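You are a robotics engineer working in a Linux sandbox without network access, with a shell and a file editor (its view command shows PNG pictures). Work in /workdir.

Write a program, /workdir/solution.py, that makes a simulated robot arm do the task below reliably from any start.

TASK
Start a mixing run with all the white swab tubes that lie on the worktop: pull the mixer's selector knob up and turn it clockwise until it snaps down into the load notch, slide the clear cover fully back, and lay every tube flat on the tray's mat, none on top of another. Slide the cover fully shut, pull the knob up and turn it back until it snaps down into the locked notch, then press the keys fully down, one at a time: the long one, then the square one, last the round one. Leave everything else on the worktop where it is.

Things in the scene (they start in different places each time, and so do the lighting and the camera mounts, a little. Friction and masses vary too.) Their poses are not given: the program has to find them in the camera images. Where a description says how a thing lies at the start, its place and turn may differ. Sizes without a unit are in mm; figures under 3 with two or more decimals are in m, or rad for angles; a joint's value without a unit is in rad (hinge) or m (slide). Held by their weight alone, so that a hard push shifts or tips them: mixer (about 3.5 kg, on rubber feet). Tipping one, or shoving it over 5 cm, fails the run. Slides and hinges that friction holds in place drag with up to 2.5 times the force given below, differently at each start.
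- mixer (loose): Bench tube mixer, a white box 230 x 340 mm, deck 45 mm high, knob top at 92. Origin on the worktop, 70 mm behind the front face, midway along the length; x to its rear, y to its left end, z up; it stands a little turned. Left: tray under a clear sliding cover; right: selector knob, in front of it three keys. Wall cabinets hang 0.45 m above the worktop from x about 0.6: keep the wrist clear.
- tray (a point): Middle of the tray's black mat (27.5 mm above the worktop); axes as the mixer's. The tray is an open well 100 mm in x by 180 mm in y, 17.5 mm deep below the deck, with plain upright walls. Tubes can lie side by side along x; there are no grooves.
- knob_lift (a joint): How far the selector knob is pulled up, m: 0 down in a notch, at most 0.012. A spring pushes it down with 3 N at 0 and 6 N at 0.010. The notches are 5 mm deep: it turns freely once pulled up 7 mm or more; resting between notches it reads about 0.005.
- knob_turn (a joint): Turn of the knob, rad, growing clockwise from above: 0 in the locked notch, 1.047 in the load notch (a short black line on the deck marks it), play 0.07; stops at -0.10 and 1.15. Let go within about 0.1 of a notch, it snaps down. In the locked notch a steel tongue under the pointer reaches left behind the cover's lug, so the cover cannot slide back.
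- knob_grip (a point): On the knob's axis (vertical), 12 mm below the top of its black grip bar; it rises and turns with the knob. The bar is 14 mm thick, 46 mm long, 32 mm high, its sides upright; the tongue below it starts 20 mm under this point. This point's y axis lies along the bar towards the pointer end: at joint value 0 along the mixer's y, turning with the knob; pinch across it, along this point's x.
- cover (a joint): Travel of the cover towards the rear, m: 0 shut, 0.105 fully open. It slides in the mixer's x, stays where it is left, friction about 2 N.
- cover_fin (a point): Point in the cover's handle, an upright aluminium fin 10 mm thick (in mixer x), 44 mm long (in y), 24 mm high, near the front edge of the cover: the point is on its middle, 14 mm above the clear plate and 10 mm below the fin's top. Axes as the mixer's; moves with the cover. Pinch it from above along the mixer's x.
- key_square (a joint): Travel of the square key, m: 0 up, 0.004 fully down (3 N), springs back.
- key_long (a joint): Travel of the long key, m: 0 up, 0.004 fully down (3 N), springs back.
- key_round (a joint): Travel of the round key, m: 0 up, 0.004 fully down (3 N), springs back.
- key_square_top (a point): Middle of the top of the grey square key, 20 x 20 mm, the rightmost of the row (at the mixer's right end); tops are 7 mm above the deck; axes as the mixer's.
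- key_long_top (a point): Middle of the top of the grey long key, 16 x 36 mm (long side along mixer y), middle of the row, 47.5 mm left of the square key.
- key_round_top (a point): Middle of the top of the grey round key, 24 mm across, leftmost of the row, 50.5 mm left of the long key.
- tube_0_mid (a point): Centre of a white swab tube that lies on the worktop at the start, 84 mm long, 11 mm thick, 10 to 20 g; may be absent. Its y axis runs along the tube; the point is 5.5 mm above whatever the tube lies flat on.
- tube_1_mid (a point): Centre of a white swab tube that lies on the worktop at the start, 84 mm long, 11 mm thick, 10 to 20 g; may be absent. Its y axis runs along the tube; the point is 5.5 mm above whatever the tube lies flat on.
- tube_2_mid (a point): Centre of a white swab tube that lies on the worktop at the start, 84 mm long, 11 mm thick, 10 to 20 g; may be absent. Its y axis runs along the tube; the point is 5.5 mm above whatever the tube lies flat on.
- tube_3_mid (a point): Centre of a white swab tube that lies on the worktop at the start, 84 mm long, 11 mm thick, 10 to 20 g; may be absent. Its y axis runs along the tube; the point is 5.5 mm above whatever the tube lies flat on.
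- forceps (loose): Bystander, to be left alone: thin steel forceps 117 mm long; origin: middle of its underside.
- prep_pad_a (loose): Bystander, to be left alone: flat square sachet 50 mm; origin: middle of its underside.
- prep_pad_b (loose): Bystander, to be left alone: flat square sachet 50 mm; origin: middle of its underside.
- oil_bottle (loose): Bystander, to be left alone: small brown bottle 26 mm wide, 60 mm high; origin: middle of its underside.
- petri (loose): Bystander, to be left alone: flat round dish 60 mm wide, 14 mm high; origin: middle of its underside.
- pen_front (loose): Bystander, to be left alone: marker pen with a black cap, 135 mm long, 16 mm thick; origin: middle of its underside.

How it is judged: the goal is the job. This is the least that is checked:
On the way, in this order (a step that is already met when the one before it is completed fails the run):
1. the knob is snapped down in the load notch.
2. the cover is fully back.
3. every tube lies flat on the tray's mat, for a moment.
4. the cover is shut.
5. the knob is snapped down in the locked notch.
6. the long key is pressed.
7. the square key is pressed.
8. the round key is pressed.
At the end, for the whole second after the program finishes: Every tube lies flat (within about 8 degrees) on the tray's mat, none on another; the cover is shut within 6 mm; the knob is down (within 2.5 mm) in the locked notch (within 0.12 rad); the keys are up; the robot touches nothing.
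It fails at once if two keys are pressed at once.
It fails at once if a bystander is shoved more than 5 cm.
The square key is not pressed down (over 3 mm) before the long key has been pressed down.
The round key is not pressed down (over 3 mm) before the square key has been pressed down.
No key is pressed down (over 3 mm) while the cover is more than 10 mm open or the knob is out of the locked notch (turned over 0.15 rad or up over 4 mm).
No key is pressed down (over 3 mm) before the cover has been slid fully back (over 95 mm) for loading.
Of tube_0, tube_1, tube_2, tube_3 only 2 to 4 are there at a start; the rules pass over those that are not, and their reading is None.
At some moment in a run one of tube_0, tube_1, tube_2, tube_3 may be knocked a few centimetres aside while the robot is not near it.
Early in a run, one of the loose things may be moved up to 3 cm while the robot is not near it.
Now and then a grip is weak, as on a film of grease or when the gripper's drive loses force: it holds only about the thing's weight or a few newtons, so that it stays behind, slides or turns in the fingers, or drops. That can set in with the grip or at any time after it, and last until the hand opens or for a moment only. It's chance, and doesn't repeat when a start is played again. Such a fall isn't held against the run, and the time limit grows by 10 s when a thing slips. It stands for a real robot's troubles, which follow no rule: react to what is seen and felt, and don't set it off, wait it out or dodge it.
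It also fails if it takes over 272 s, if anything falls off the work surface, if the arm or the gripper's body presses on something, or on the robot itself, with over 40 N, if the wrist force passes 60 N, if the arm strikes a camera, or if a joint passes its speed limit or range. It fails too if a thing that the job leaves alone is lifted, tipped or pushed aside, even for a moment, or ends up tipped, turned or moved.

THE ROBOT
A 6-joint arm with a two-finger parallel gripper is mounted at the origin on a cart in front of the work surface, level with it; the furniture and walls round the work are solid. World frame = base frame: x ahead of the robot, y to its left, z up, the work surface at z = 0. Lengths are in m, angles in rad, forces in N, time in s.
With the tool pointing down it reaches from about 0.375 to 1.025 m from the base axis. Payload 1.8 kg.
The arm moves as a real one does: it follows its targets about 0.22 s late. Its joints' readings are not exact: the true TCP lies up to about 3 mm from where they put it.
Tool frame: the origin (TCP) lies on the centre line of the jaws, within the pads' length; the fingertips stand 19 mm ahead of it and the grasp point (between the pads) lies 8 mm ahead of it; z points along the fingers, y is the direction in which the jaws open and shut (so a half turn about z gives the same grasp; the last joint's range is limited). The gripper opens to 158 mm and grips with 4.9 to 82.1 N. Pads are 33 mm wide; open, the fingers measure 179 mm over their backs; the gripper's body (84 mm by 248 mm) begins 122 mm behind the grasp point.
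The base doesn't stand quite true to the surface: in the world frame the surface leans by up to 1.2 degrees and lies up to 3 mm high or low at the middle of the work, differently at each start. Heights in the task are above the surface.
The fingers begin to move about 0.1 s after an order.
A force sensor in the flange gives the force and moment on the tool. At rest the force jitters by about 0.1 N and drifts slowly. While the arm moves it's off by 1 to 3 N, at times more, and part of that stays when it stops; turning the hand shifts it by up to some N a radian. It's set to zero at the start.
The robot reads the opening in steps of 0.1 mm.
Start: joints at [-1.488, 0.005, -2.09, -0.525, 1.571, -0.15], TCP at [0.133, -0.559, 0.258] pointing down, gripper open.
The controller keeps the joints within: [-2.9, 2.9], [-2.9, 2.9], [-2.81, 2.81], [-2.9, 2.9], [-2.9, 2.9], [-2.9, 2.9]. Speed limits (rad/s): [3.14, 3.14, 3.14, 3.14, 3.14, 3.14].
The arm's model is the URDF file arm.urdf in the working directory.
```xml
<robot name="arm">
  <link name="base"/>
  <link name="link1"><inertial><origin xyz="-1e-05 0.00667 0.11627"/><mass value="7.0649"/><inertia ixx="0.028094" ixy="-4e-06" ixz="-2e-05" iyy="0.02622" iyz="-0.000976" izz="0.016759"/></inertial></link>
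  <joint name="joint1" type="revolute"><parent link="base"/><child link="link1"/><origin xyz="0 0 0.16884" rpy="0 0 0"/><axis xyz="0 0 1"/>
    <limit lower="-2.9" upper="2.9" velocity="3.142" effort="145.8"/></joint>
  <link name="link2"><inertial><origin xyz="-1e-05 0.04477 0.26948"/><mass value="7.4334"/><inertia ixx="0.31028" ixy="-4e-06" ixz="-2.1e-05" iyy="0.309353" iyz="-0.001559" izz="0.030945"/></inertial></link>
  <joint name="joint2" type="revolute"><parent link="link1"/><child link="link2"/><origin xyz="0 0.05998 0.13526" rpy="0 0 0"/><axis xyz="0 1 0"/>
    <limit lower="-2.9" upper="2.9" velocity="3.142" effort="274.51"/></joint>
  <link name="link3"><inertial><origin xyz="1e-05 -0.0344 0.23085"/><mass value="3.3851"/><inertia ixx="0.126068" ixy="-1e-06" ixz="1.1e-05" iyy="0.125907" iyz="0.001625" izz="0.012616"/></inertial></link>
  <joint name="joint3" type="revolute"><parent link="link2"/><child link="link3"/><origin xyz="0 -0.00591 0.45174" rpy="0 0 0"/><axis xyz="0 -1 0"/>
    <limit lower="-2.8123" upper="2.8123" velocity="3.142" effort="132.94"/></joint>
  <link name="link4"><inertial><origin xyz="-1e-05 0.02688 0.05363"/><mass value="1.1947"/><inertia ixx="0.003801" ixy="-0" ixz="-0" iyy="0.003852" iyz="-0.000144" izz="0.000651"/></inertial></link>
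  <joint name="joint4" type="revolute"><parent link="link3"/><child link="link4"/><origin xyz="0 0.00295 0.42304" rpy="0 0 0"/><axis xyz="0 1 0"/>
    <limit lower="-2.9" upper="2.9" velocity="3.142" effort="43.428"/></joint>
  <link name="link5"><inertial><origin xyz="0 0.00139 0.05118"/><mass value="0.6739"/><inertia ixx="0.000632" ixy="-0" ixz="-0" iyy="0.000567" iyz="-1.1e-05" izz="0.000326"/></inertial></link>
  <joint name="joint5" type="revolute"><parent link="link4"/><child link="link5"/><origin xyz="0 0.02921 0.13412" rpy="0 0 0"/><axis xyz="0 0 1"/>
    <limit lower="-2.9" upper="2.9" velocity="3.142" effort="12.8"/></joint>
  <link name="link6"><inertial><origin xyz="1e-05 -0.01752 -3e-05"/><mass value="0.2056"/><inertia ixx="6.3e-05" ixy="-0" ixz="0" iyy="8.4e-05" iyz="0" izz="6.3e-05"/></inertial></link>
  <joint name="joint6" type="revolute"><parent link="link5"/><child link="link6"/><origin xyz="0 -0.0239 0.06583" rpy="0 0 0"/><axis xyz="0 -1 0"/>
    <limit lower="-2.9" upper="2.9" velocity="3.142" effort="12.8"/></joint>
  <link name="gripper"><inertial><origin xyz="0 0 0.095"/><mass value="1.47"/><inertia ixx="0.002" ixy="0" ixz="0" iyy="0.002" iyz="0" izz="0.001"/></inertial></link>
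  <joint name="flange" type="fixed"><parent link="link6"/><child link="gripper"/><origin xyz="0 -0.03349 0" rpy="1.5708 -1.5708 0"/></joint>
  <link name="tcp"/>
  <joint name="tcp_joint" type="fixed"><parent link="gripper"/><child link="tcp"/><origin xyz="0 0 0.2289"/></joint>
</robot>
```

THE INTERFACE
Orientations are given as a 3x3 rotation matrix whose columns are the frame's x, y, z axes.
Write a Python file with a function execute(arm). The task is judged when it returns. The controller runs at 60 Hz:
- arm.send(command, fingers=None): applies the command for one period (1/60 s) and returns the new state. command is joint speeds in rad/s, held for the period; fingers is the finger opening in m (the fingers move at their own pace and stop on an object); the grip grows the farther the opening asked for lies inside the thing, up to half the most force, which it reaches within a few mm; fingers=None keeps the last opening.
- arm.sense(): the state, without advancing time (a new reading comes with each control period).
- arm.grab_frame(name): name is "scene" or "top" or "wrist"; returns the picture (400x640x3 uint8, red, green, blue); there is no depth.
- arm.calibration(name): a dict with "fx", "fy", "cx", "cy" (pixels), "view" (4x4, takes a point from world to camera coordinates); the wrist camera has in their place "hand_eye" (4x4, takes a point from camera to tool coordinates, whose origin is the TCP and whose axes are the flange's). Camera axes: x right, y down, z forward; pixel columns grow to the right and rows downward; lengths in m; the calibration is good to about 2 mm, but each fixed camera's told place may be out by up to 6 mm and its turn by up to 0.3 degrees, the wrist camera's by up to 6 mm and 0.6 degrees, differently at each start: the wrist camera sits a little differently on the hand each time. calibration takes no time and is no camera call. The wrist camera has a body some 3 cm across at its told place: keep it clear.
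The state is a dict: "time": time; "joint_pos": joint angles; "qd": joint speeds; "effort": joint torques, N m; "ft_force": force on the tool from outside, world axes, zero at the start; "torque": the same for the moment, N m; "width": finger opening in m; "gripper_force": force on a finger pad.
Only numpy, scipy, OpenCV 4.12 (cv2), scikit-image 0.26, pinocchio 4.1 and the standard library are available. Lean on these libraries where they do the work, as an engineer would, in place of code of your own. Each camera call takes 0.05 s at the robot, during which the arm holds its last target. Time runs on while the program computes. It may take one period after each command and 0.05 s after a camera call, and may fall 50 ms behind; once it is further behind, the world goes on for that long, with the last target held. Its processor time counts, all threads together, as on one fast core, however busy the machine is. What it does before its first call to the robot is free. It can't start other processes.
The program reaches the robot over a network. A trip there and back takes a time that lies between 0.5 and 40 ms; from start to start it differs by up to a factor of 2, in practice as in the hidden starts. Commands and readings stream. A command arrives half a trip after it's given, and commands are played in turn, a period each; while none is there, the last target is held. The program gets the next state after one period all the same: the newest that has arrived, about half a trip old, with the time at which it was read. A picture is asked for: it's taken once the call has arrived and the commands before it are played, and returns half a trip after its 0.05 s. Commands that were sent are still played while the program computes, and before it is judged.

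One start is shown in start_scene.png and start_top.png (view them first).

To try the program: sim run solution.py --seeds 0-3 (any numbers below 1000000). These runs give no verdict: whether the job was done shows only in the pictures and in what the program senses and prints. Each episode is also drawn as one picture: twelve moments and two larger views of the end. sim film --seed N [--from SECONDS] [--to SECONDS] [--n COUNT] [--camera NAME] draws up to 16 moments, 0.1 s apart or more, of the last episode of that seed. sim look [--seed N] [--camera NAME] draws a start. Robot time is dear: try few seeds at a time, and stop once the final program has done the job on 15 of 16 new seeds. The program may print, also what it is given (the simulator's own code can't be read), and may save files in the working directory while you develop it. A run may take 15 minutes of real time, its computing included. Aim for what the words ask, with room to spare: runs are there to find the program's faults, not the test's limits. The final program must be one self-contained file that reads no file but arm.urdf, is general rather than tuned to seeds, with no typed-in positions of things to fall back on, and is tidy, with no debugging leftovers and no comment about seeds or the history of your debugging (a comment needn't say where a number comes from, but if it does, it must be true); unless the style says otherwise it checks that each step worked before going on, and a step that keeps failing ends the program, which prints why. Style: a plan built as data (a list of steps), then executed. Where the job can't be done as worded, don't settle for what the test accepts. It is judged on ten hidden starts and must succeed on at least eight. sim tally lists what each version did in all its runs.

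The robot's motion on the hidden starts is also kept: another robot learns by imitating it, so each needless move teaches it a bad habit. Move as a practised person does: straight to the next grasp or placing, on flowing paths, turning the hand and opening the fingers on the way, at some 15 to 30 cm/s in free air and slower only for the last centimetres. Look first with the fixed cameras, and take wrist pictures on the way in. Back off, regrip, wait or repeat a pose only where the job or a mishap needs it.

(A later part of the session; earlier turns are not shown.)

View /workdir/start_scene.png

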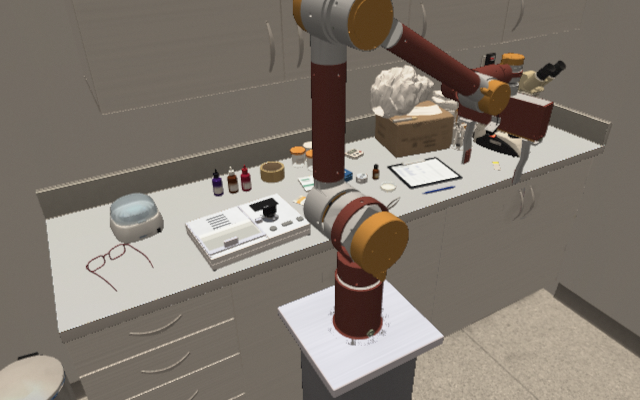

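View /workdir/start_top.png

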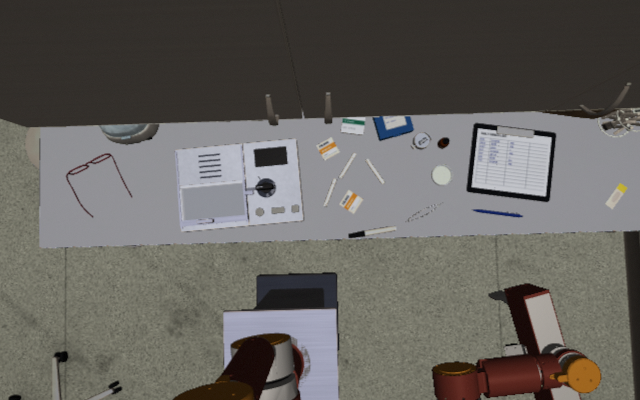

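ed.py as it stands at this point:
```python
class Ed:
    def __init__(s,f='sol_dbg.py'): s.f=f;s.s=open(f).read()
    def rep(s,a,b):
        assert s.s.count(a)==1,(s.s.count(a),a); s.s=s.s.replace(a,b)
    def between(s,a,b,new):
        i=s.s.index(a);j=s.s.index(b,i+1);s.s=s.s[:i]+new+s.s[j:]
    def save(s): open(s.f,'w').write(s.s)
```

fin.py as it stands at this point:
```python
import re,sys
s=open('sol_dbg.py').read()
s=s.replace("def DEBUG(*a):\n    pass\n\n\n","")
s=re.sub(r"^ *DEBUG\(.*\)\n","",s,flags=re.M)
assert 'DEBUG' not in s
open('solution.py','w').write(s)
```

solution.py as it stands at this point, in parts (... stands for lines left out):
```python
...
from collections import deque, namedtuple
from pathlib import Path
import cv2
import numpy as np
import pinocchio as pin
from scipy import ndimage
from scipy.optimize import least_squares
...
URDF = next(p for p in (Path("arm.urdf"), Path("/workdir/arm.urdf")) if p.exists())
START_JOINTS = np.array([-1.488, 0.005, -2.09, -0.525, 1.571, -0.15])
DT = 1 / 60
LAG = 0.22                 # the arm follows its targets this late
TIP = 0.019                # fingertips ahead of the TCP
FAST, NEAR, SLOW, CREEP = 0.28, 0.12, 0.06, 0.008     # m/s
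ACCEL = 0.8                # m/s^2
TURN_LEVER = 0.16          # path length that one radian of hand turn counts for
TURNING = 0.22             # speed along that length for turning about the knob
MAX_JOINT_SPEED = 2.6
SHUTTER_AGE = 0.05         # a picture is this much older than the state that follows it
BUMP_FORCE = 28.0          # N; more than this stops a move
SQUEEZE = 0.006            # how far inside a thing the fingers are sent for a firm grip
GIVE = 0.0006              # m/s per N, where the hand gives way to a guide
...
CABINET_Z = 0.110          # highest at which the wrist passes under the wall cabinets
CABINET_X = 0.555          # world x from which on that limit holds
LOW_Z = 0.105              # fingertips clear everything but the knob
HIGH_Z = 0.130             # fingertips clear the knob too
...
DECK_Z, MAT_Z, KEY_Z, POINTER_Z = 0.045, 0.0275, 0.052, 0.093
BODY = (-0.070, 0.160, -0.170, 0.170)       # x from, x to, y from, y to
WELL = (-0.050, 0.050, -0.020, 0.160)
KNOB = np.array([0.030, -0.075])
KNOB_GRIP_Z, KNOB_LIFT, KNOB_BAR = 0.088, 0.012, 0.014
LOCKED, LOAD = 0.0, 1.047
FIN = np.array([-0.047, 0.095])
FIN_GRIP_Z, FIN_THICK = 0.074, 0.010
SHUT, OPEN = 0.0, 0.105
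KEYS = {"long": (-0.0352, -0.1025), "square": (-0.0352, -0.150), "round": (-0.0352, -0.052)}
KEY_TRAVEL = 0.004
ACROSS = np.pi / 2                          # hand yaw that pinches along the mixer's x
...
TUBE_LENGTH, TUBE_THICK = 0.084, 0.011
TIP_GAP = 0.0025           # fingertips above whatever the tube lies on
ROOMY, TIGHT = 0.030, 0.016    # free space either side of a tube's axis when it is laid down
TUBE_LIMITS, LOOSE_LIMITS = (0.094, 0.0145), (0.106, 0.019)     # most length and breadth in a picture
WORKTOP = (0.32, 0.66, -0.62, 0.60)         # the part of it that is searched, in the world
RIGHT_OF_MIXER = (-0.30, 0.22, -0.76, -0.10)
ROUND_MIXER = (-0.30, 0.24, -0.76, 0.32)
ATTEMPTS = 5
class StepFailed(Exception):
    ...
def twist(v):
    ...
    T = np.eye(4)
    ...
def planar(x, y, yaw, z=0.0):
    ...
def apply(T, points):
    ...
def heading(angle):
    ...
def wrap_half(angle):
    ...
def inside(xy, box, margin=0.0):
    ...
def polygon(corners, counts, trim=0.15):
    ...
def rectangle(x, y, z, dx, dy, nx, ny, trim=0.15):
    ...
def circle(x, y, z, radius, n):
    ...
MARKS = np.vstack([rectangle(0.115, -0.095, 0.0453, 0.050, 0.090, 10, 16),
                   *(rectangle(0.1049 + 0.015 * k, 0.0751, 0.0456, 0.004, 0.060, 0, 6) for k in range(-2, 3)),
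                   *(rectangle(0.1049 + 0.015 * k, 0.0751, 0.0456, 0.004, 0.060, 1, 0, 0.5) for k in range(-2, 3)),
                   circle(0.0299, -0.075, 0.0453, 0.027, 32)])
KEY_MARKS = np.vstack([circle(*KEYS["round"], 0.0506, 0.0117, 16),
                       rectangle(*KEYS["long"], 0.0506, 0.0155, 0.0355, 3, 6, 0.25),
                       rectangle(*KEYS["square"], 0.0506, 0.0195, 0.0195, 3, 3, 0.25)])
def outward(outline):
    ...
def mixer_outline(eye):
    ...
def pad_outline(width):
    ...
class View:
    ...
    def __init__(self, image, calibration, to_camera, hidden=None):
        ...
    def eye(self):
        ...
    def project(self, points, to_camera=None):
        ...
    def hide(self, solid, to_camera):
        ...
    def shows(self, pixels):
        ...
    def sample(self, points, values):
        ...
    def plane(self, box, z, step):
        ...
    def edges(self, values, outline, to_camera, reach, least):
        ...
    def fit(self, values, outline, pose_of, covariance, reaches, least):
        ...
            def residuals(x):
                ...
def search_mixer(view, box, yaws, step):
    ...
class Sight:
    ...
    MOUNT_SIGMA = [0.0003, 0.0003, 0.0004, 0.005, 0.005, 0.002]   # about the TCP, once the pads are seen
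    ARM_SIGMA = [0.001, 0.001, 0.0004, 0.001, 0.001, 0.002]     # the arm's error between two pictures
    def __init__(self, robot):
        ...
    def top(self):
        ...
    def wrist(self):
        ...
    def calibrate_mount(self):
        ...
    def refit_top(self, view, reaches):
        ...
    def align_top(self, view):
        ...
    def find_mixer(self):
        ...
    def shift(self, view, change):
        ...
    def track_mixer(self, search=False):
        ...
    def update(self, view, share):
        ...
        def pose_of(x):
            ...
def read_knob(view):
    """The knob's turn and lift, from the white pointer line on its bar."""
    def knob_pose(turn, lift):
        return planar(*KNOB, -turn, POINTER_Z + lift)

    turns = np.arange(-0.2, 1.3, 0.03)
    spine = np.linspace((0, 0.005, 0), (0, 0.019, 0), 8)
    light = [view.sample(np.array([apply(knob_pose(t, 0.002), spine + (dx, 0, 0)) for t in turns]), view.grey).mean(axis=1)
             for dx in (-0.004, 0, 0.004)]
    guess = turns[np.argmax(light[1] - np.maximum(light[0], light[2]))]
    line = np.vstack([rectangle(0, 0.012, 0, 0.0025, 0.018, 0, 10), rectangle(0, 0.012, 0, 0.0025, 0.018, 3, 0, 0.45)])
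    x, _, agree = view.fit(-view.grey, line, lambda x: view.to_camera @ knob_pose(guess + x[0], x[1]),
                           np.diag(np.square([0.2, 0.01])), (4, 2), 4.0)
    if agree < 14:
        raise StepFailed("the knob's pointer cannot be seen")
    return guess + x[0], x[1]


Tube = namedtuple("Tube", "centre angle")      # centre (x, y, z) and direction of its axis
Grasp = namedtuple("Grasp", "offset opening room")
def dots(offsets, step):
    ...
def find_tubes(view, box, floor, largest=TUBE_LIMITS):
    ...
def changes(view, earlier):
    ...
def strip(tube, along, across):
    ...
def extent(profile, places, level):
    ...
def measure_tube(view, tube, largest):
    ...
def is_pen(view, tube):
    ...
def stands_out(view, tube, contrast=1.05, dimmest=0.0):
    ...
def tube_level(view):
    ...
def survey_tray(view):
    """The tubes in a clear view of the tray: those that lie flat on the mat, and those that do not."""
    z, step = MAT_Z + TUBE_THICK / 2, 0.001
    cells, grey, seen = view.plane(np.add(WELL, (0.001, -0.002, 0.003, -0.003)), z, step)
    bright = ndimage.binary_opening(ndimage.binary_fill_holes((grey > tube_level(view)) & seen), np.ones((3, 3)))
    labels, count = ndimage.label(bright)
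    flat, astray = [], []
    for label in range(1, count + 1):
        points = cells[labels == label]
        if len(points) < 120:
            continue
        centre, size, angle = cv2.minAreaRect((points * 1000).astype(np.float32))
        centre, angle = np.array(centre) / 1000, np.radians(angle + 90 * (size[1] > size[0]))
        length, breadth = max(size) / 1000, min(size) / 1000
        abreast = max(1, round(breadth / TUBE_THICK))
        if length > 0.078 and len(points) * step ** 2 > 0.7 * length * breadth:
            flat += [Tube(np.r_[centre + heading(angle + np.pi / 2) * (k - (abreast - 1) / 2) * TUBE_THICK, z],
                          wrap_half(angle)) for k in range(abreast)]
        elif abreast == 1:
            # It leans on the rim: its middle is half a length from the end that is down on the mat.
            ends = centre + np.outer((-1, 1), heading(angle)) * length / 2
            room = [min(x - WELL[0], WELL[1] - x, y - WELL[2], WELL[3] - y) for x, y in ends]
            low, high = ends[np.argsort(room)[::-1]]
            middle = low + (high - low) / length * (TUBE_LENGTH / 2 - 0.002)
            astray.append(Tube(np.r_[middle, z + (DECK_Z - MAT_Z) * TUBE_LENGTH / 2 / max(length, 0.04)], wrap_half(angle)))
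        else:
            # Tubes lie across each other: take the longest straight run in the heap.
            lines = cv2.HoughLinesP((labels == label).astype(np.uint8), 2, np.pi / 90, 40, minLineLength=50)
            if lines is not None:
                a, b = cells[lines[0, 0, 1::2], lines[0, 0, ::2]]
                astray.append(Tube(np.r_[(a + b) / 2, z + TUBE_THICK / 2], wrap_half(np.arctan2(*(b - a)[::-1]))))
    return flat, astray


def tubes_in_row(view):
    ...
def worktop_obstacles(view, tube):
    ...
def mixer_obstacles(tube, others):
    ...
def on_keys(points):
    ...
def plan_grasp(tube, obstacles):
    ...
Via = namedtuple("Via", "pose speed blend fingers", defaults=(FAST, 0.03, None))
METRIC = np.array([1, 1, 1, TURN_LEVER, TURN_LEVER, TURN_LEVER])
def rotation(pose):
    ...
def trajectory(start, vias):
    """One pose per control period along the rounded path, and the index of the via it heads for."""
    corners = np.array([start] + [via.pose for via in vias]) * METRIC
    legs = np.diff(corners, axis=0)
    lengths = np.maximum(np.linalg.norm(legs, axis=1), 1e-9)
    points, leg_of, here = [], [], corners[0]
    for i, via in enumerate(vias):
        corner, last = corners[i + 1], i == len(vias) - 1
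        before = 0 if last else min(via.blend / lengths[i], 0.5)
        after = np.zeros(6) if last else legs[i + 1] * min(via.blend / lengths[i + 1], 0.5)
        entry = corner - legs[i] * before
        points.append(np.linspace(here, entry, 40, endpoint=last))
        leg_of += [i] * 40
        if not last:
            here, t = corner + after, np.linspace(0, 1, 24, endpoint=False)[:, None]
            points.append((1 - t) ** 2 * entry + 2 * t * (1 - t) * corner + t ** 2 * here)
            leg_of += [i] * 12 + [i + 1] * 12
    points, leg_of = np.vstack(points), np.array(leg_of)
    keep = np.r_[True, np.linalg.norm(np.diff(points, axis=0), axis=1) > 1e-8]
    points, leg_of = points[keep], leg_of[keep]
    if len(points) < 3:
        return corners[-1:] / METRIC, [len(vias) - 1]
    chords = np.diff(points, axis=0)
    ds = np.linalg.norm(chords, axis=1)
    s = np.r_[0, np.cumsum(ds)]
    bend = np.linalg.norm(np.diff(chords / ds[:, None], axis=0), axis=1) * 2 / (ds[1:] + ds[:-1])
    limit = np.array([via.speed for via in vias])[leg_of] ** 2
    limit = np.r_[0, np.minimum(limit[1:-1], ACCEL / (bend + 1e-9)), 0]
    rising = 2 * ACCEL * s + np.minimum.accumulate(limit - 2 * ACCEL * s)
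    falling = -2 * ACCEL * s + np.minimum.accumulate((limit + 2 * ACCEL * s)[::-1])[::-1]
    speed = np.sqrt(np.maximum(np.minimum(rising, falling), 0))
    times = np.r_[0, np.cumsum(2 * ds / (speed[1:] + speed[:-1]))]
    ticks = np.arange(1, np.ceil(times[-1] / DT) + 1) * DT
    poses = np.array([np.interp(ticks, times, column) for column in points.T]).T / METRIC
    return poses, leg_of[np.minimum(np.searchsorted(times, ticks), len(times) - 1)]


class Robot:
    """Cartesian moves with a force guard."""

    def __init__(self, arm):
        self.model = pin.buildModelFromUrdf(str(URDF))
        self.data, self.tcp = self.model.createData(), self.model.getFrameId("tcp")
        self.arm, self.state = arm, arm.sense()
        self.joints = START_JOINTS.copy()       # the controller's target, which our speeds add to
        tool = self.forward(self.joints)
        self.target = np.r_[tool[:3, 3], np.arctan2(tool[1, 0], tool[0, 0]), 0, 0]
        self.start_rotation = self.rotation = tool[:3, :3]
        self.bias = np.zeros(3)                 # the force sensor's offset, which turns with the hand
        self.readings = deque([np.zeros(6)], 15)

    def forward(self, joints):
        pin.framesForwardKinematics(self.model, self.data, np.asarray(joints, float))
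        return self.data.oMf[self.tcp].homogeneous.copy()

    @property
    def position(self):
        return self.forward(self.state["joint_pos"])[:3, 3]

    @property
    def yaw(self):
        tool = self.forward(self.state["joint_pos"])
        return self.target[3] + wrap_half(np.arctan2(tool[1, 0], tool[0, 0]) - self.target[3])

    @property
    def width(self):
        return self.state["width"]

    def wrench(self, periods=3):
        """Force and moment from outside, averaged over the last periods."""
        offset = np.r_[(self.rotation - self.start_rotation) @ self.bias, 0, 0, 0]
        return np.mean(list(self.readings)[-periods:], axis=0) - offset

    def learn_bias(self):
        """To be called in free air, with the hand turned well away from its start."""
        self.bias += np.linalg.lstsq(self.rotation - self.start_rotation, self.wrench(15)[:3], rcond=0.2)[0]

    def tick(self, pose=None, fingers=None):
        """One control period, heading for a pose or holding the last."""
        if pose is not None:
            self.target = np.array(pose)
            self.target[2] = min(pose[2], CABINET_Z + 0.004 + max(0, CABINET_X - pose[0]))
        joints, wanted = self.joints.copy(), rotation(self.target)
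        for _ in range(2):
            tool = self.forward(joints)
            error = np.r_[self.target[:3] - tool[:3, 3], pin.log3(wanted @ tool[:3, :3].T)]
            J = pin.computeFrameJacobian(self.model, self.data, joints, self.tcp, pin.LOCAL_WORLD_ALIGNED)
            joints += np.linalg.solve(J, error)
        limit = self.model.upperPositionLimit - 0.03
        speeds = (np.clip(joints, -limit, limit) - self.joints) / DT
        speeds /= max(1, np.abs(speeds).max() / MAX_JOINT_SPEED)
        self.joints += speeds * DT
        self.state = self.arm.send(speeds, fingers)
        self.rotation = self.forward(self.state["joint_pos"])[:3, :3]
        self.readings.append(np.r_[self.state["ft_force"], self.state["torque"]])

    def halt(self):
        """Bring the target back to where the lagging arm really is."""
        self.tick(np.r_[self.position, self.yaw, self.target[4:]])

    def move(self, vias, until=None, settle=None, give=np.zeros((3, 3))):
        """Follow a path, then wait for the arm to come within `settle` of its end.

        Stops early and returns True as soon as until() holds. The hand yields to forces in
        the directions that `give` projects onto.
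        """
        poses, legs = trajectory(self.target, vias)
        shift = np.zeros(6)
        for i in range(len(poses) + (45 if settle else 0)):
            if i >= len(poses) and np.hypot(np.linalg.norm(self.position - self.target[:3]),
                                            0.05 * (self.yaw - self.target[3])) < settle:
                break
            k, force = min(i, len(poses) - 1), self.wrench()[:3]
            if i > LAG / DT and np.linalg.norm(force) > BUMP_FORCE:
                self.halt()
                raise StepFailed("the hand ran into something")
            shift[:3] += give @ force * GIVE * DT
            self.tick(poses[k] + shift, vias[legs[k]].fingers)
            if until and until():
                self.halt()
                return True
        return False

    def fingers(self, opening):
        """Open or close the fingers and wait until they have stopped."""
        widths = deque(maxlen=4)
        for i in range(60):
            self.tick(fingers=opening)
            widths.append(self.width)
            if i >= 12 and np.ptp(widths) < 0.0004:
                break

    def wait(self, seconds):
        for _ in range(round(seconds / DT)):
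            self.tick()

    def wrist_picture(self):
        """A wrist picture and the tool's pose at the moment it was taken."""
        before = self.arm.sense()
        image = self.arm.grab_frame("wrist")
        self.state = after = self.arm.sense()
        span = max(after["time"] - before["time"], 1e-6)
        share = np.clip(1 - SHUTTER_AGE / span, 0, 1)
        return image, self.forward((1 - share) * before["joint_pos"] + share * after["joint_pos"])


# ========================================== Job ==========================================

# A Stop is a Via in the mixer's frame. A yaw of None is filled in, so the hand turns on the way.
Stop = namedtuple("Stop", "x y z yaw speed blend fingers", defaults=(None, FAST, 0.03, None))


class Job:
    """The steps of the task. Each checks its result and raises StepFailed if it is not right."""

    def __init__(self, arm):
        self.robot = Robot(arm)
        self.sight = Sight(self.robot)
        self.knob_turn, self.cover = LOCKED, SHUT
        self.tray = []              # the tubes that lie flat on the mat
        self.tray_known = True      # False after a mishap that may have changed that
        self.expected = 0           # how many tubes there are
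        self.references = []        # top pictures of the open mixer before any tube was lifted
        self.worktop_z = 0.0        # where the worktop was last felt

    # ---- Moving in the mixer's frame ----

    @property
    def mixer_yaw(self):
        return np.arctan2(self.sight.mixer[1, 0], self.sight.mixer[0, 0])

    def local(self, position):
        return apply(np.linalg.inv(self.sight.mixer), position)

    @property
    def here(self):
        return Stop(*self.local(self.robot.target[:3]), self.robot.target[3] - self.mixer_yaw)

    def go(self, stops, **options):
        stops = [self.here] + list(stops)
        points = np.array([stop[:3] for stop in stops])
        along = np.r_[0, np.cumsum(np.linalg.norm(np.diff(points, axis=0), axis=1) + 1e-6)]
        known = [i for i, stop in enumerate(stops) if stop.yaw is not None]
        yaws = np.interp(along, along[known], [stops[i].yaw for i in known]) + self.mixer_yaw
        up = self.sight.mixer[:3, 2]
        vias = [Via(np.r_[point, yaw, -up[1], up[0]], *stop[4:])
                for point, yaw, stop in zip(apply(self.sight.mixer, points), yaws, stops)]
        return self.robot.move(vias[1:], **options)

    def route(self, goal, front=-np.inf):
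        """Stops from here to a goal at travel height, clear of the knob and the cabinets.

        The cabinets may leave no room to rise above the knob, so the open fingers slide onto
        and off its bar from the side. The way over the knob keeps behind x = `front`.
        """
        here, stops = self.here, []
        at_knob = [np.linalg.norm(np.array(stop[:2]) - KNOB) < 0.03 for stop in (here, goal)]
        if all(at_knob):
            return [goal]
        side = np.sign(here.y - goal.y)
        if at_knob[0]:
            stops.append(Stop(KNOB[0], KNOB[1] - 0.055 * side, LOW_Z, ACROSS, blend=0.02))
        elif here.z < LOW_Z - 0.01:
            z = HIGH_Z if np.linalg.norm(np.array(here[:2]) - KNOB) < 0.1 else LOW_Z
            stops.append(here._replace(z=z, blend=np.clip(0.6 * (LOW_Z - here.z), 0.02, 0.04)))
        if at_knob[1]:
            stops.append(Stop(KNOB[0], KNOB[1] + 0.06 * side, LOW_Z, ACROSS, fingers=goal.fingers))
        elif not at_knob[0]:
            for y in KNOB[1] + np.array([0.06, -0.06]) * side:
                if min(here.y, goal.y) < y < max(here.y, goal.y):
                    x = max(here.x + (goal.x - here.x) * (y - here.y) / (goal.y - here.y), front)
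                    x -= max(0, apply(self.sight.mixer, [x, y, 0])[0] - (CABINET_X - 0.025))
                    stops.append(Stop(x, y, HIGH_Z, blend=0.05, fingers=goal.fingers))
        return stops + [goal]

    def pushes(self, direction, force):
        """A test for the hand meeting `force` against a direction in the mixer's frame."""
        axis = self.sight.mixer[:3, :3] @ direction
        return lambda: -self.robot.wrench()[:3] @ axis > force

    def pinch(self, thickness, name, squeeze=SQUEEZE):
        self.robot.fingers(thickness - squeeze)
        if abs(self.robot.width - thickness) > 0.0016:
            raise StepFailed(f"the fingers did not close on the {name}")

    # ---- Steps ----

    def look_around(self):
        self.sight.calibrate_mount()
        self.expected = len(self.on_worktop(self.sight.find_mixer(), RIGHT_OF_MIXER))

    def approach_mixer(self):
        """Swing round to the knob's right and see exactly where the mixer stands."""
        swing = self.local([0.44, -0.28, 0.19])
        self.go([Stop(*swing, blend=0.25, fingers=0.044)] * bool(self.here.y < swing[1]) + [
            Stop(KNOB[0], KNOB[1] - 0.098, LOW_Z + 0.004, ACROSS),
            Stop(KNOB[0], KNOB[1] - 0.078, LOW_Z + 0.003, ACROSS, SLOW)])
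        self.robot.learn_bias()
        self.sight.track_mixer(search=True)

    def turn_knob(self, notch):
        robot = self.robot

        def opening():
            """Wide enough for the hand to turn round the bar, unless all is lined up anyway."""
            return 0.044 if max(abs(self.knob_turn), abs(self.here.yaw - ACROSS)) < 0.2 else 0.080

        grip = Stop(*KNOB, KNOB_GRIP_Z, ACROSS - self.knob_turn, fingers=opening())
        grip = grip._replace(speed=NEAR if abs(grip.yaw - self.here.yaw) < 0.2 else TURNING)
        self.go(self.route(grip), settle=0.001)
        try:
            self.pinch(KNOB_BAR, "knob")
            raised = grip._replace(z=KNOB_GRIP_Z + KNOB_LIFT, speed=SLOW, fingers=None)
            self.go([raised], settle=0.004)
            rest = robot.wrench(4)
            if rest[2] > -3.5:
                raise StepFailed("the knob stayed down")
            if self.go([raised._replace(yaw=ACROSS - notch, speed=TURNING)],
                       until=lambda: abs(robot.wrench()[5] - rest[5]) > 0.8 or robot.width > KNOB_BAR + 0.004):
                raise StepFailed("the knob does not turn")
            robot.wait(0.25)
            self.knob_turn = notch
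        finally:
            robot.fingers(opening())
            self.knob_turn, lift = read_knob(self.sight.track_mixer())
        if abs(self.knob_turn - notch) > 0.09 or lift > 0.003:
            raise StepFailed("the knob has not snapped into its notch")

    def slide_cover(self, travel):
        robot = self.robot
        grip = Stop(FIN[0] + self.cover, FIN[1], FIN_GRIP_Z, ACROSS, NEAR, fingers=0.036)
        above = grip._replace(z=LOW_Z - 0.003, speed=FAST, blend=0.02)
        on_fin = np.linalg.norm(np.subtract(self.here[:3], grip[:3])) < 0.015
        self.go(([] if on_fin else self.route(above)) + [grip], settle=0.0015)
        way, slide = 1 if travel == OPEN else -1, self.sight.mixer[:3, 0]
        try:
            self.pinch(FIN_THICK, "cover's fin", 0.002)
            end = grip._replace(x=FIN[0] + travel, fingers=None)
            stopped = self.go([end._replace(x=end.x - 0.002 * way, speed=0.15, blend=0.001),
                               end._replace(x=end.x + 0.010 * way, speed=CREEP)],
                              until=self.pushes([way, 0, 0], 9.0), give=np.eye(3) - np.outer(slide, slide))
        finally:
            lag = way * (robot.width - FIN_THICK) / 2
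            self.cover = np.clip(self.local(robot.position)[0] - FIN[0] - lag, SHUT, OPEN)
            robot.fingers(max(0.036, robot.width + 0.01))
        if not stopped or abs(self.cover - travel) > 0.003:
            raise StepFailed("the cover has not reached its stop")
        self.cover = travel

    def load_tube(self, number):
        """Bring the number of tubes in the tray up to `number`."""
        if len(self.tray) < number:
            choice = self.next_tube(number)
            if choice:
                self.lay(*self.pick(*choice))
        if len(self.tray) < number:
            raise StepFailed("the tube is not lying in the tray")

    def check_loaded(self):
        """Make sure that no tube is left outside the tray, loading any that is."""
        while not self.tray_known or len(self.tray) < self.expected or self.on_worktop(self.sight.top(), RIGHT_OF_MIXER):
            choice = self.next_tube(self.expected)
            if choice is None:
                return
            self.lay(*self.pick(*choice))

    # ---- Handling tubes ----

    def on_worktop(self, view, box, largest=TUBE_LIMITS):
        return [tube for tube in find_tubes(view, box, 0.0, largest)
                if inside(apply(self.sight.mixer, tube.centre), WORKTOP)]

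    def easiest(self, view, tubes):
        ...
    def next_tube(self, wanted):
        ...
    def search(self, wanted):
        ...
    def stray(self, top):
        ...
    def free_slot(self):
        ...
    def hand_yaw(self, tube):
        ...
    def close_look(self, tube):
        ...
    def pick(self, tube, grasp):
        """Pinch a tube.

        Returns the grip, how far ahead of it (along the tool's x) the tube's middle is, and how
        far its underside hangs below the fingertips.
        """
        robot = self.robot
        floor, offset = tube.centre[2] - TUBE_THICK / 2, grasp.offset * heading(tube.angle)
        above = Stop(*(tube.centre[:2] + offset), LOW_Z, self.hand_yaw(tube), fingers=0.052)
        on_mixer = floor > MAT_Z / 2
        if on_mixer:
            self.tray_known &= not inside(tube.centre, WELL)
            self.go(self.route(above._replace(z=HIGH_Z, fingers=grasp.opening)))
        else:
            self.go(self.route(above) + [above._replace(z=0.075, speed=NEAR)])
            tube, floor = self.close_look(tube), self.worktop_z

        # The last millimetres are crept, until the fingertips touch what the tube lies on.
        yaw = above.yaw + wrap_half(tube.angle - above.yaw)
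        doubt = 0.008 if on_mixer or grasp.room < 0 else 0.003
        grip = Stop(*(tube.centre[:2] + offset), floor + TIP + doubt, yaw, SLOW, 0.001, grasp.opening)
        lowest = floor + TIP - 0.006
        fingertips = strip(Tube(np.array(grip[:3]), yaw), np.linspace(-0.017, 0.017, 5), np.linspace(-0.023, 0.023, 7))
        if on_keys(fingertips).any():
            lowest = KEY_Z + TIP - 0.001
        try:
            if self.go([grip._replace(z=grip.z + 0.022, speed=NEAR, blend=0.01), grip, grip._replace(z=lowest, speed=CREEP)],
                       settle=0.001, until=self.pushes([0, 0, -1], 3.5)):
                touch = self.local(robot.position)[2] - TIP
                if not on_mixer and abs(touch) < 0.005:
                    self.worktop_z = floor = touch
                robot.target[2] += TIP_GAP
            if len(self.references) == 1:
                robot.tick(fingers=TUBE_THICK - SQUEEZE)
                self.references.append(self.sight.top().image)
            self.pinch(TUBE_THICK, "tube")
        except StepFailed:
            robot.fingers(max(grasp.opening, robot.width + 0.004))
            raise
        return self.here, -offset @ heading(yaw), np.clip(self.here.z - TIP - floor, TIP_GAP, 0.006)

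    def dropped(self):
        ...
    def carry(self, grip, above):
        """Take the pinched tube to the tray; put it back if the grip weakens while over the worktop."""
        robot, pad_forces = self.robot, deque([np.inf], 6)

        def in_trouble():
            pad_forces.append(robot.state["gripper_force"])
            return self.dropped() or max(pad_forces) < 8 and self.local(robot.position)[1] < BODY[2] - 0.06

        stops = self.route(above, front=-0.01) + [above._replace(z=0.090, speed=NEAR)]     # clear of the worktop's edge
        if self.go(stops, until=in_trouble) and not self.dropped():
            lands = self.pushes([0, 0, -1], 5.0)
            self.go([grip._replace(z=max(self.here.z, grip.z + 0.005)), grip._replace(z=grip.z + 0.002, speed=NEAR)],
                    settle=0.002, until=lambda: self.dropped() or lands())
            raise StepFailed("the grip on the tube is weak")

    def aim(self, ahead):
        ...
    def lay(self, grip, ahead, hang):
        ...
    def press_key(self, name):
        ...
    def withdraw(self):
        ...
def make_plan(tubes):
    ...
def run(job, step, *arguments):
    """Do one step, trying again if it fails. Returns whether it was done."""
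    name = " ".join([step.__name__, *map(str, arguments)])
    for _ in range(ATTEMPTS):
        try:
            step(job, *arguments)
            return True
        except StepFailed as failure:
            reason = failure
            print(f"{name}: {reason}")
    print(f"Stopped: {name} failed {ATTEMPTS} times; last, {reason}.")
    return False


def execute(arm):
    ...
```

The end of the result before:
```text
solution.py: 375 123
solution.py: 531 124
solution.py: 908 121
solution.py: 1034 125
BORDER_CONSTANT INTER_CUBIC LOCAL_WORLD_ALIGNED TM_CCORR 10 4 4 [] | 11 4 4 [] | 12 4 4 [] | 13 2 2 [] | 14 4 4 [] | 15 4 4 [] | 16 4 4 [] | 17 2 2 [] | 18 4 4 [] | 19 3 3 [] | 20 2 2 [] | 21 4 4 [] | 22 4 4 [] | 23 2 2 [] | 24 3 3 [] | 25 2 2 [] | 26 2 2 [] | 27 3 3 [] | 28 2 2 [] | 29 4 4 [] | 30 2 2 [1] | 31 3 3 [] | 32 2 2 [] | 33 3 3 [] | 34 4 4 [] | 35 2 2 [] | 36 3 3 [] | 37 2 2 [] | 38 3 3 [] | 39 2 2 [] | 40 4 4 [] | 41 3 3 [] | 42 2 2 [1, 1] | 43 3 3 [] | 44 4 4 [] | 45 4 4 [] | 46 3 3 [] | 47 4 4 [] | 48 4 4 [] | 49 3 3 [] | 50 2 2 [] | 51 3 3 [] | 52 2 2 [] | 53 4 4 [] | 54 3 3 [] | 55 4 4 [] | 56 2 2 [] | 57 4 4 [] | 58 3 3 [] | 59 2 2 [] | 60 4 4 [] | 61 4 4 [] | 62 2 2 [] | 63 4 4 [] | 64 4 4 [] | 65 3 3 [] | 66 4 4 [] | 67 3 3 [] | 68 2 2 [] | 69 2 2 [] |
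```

```bash
cd /workdir; python - <<'E'
from ed import Ed
e=Ed()
e.rep("""    light = [view.sample(np.array([apply(knob_pose(t, 0.002), spine + (dx, 0, 0)) for t in turns]), view.grey).mean(axis=1)
             for dx in (-0.004, 0, 0.004)]
    guess = turns[np.argmax(light[1] - np.maximum(light[0], light[2]))]
""","""    left, middle, right = (
        view.sample(np.array([apply(knob_pose(t, 0.002), spine + (dx, 0, 0)) for t in turns]), view.grey).mean(axis=1)
        for dx in (-0.004, 0, 0.004))
    guess = turns[np.argmax(middle - np.maximum(left, right))]
""")
e.rep("""            astray.append(Tube(np.r_[middle, z + (DECK_Z - MAT_Z) * TUBE_LENGTH / 2 / max(length, 0.04)], wrap_half(angle)))
""","""            rise = (DECK_Z - MAT_Z) * TUBE_LENGTH / 2 / max(length, 0.04)
            astray.append(Tube(np.r_[middle, z + rise], wrap_half(angle)))
""")
e.between("        while not self.tray_known or len","    # ---- Handling tubes","""        for _ in range(ATTEMPTS):
            all_in = self.tray_known and len(self.tray) >= self.expected
            if all_in and not self.on_worktop(self.sight.top(), RIGHT_OF_MIXER):
                return
            choice = self.next_tube(self.expected)
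            if choice is None:
                return
            self.lay(*self.pick(*choice))
        raise StepFailed("the tubes do not all come to lie flat in the tray")

""")
e.rep("""        try:
            if self.go([grip._replace(z=grip.z + 0.022, speed=NEAR, blend=0.01), grip, grip._replace(z=lowest, speed=CREEP)],
                       settle=0.001, until=self.pushes([0, 0, -1], 3.5)):""","""        descent = [grip._replace(z=grip.z + 0.022, speed=NEAR, blend=0.01), grip, grip._replace(z=lowest, speed=CREEP)]
        try:
            if self.go(descent, settle=0.001, until=self.pushes([0, 0, -1], 3.5)):""")
e.rep("""            if len(self.references) == 1:
                robot.tick(fingers=TUBE_THICK - SQUEEZE)
""","""            if len(self.references) == 1:       # a second one, with the arm elsewhere, while the fingers close
                robot.tick(fingers=TUBE_THICK - SQUEEZE)
""")
e.rep("""        stops = self.route(above, front=-0.01) + [above._replace(z=0.090, speed=NEAR)]     # clear of the worktop's edge
""","""        # The way keeps well back from the worktop's front edge.
        stops = self.route(above, front=-0.01) + [above._replace(z=0.090, speed=NEAR)]
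""")
e.save()
E
python fin.py; awk 'length>120{print FILENAME": "FNR" "length}' solution.py; python -m pyflakes solution.py; md5sum solution.py; sim run solution.py --seeds 100-103
```

```text
1368e759e8ebcfee30f52e48de37385e  solution.py
seed 100: ran (60.32 s, 0.96 s of it while the program computed)
  peaks (forces smoothed over 0.04 s; joint_speed as a share of its limit): {'wrist_N': 36.95, 'joint_speed': 0.52}
  printed:
    load_tube 2: the grip on the tube is weak
    The mixing run is started.
seed 101: ran (66.84 s, 1.23 s of it while the program computed)
  peaks (forces smoothed over 0.04 s; joint_speed as a share of its limit): {'wrist_N': 21.88, 'joint_speed': 0.47}
  printed:
    load_tube 3: the tube is not where it was
    load_tube 3: the fingers did not close on the tube
    The mixing run is started.
seed 102: ran (58.55 s, 1.59 s of it while the program computed)
  peaks (forces smoothed over 0.04 s; joint_speed as a share of its limit): {'wrist_N': 28.01, 'joint_speed': 0.51}
  printed:
    The mixing run is started.
seed 103: ran (64.36 s, 1.02 s of it while the program computed)
  peaks (forces smoothed over 0.04 s; joint_speed as a share of its limit): {'wrist_N': 17.73, 'joint_speed': 0.47}
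  printed:
    The mixing run is started.
seed 100 drawn, picture: /workdir/pics/film_27_100.png
seed 101 drawn, picture: /workdir/pics/film_27_101.png
seed 102 drawn, picture: /workdir/pics/film_27_102.png
seed 103 drawn, picture: /workdir/pics/film_27_103.png
4 run
```

```bash
cd /workdir; sim film --seed 101 --camera top --n 2; sim look --seed 101 --camera top; sim film --seed 101 --camera wrist --from 26 --to 42 --n 16; python -c "
import cv2,glob
for f in sorted(glob.glob('pics/*101*')): print(f,cv2.imread(f).shape)"
```

View /workdir/pics/film_27_101.png

```text
picture: /workdir/pics/part_0_101.png
picture: /workdir/pics/look_92.png
picture: /workdir/pics/part_1_101.png
pics/film_27_101.png (1125, 1200, 3)
pics/part_0_101.png (450, 1200, 3)
pics/part_1_101.png (900, 1200, 3)
```

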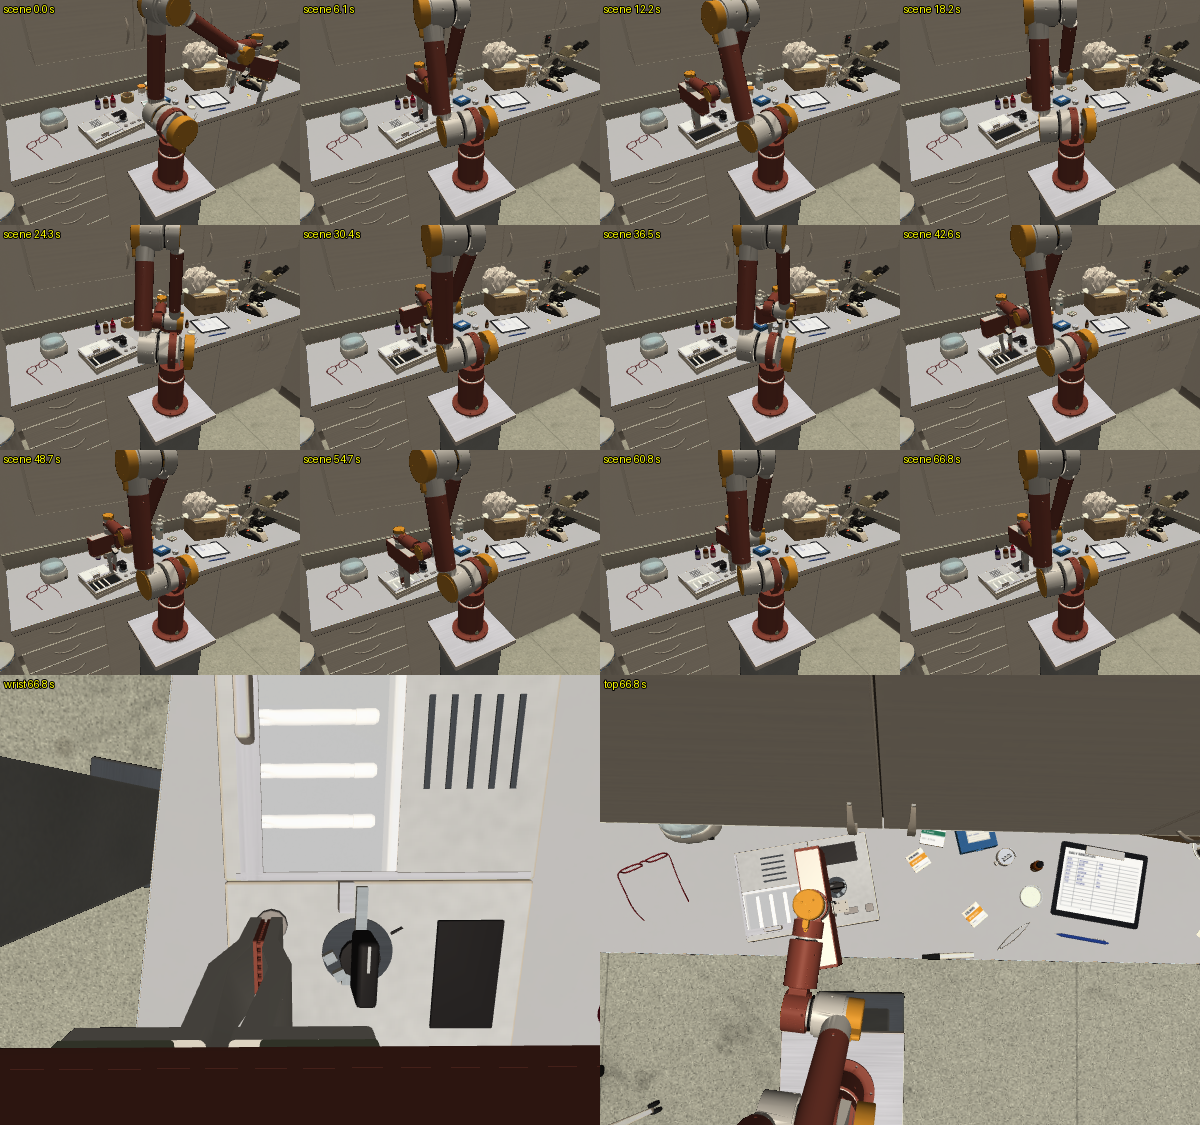

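View /workdir/pics/part_0_101.png

View /workdir/pics/part_1_101.png

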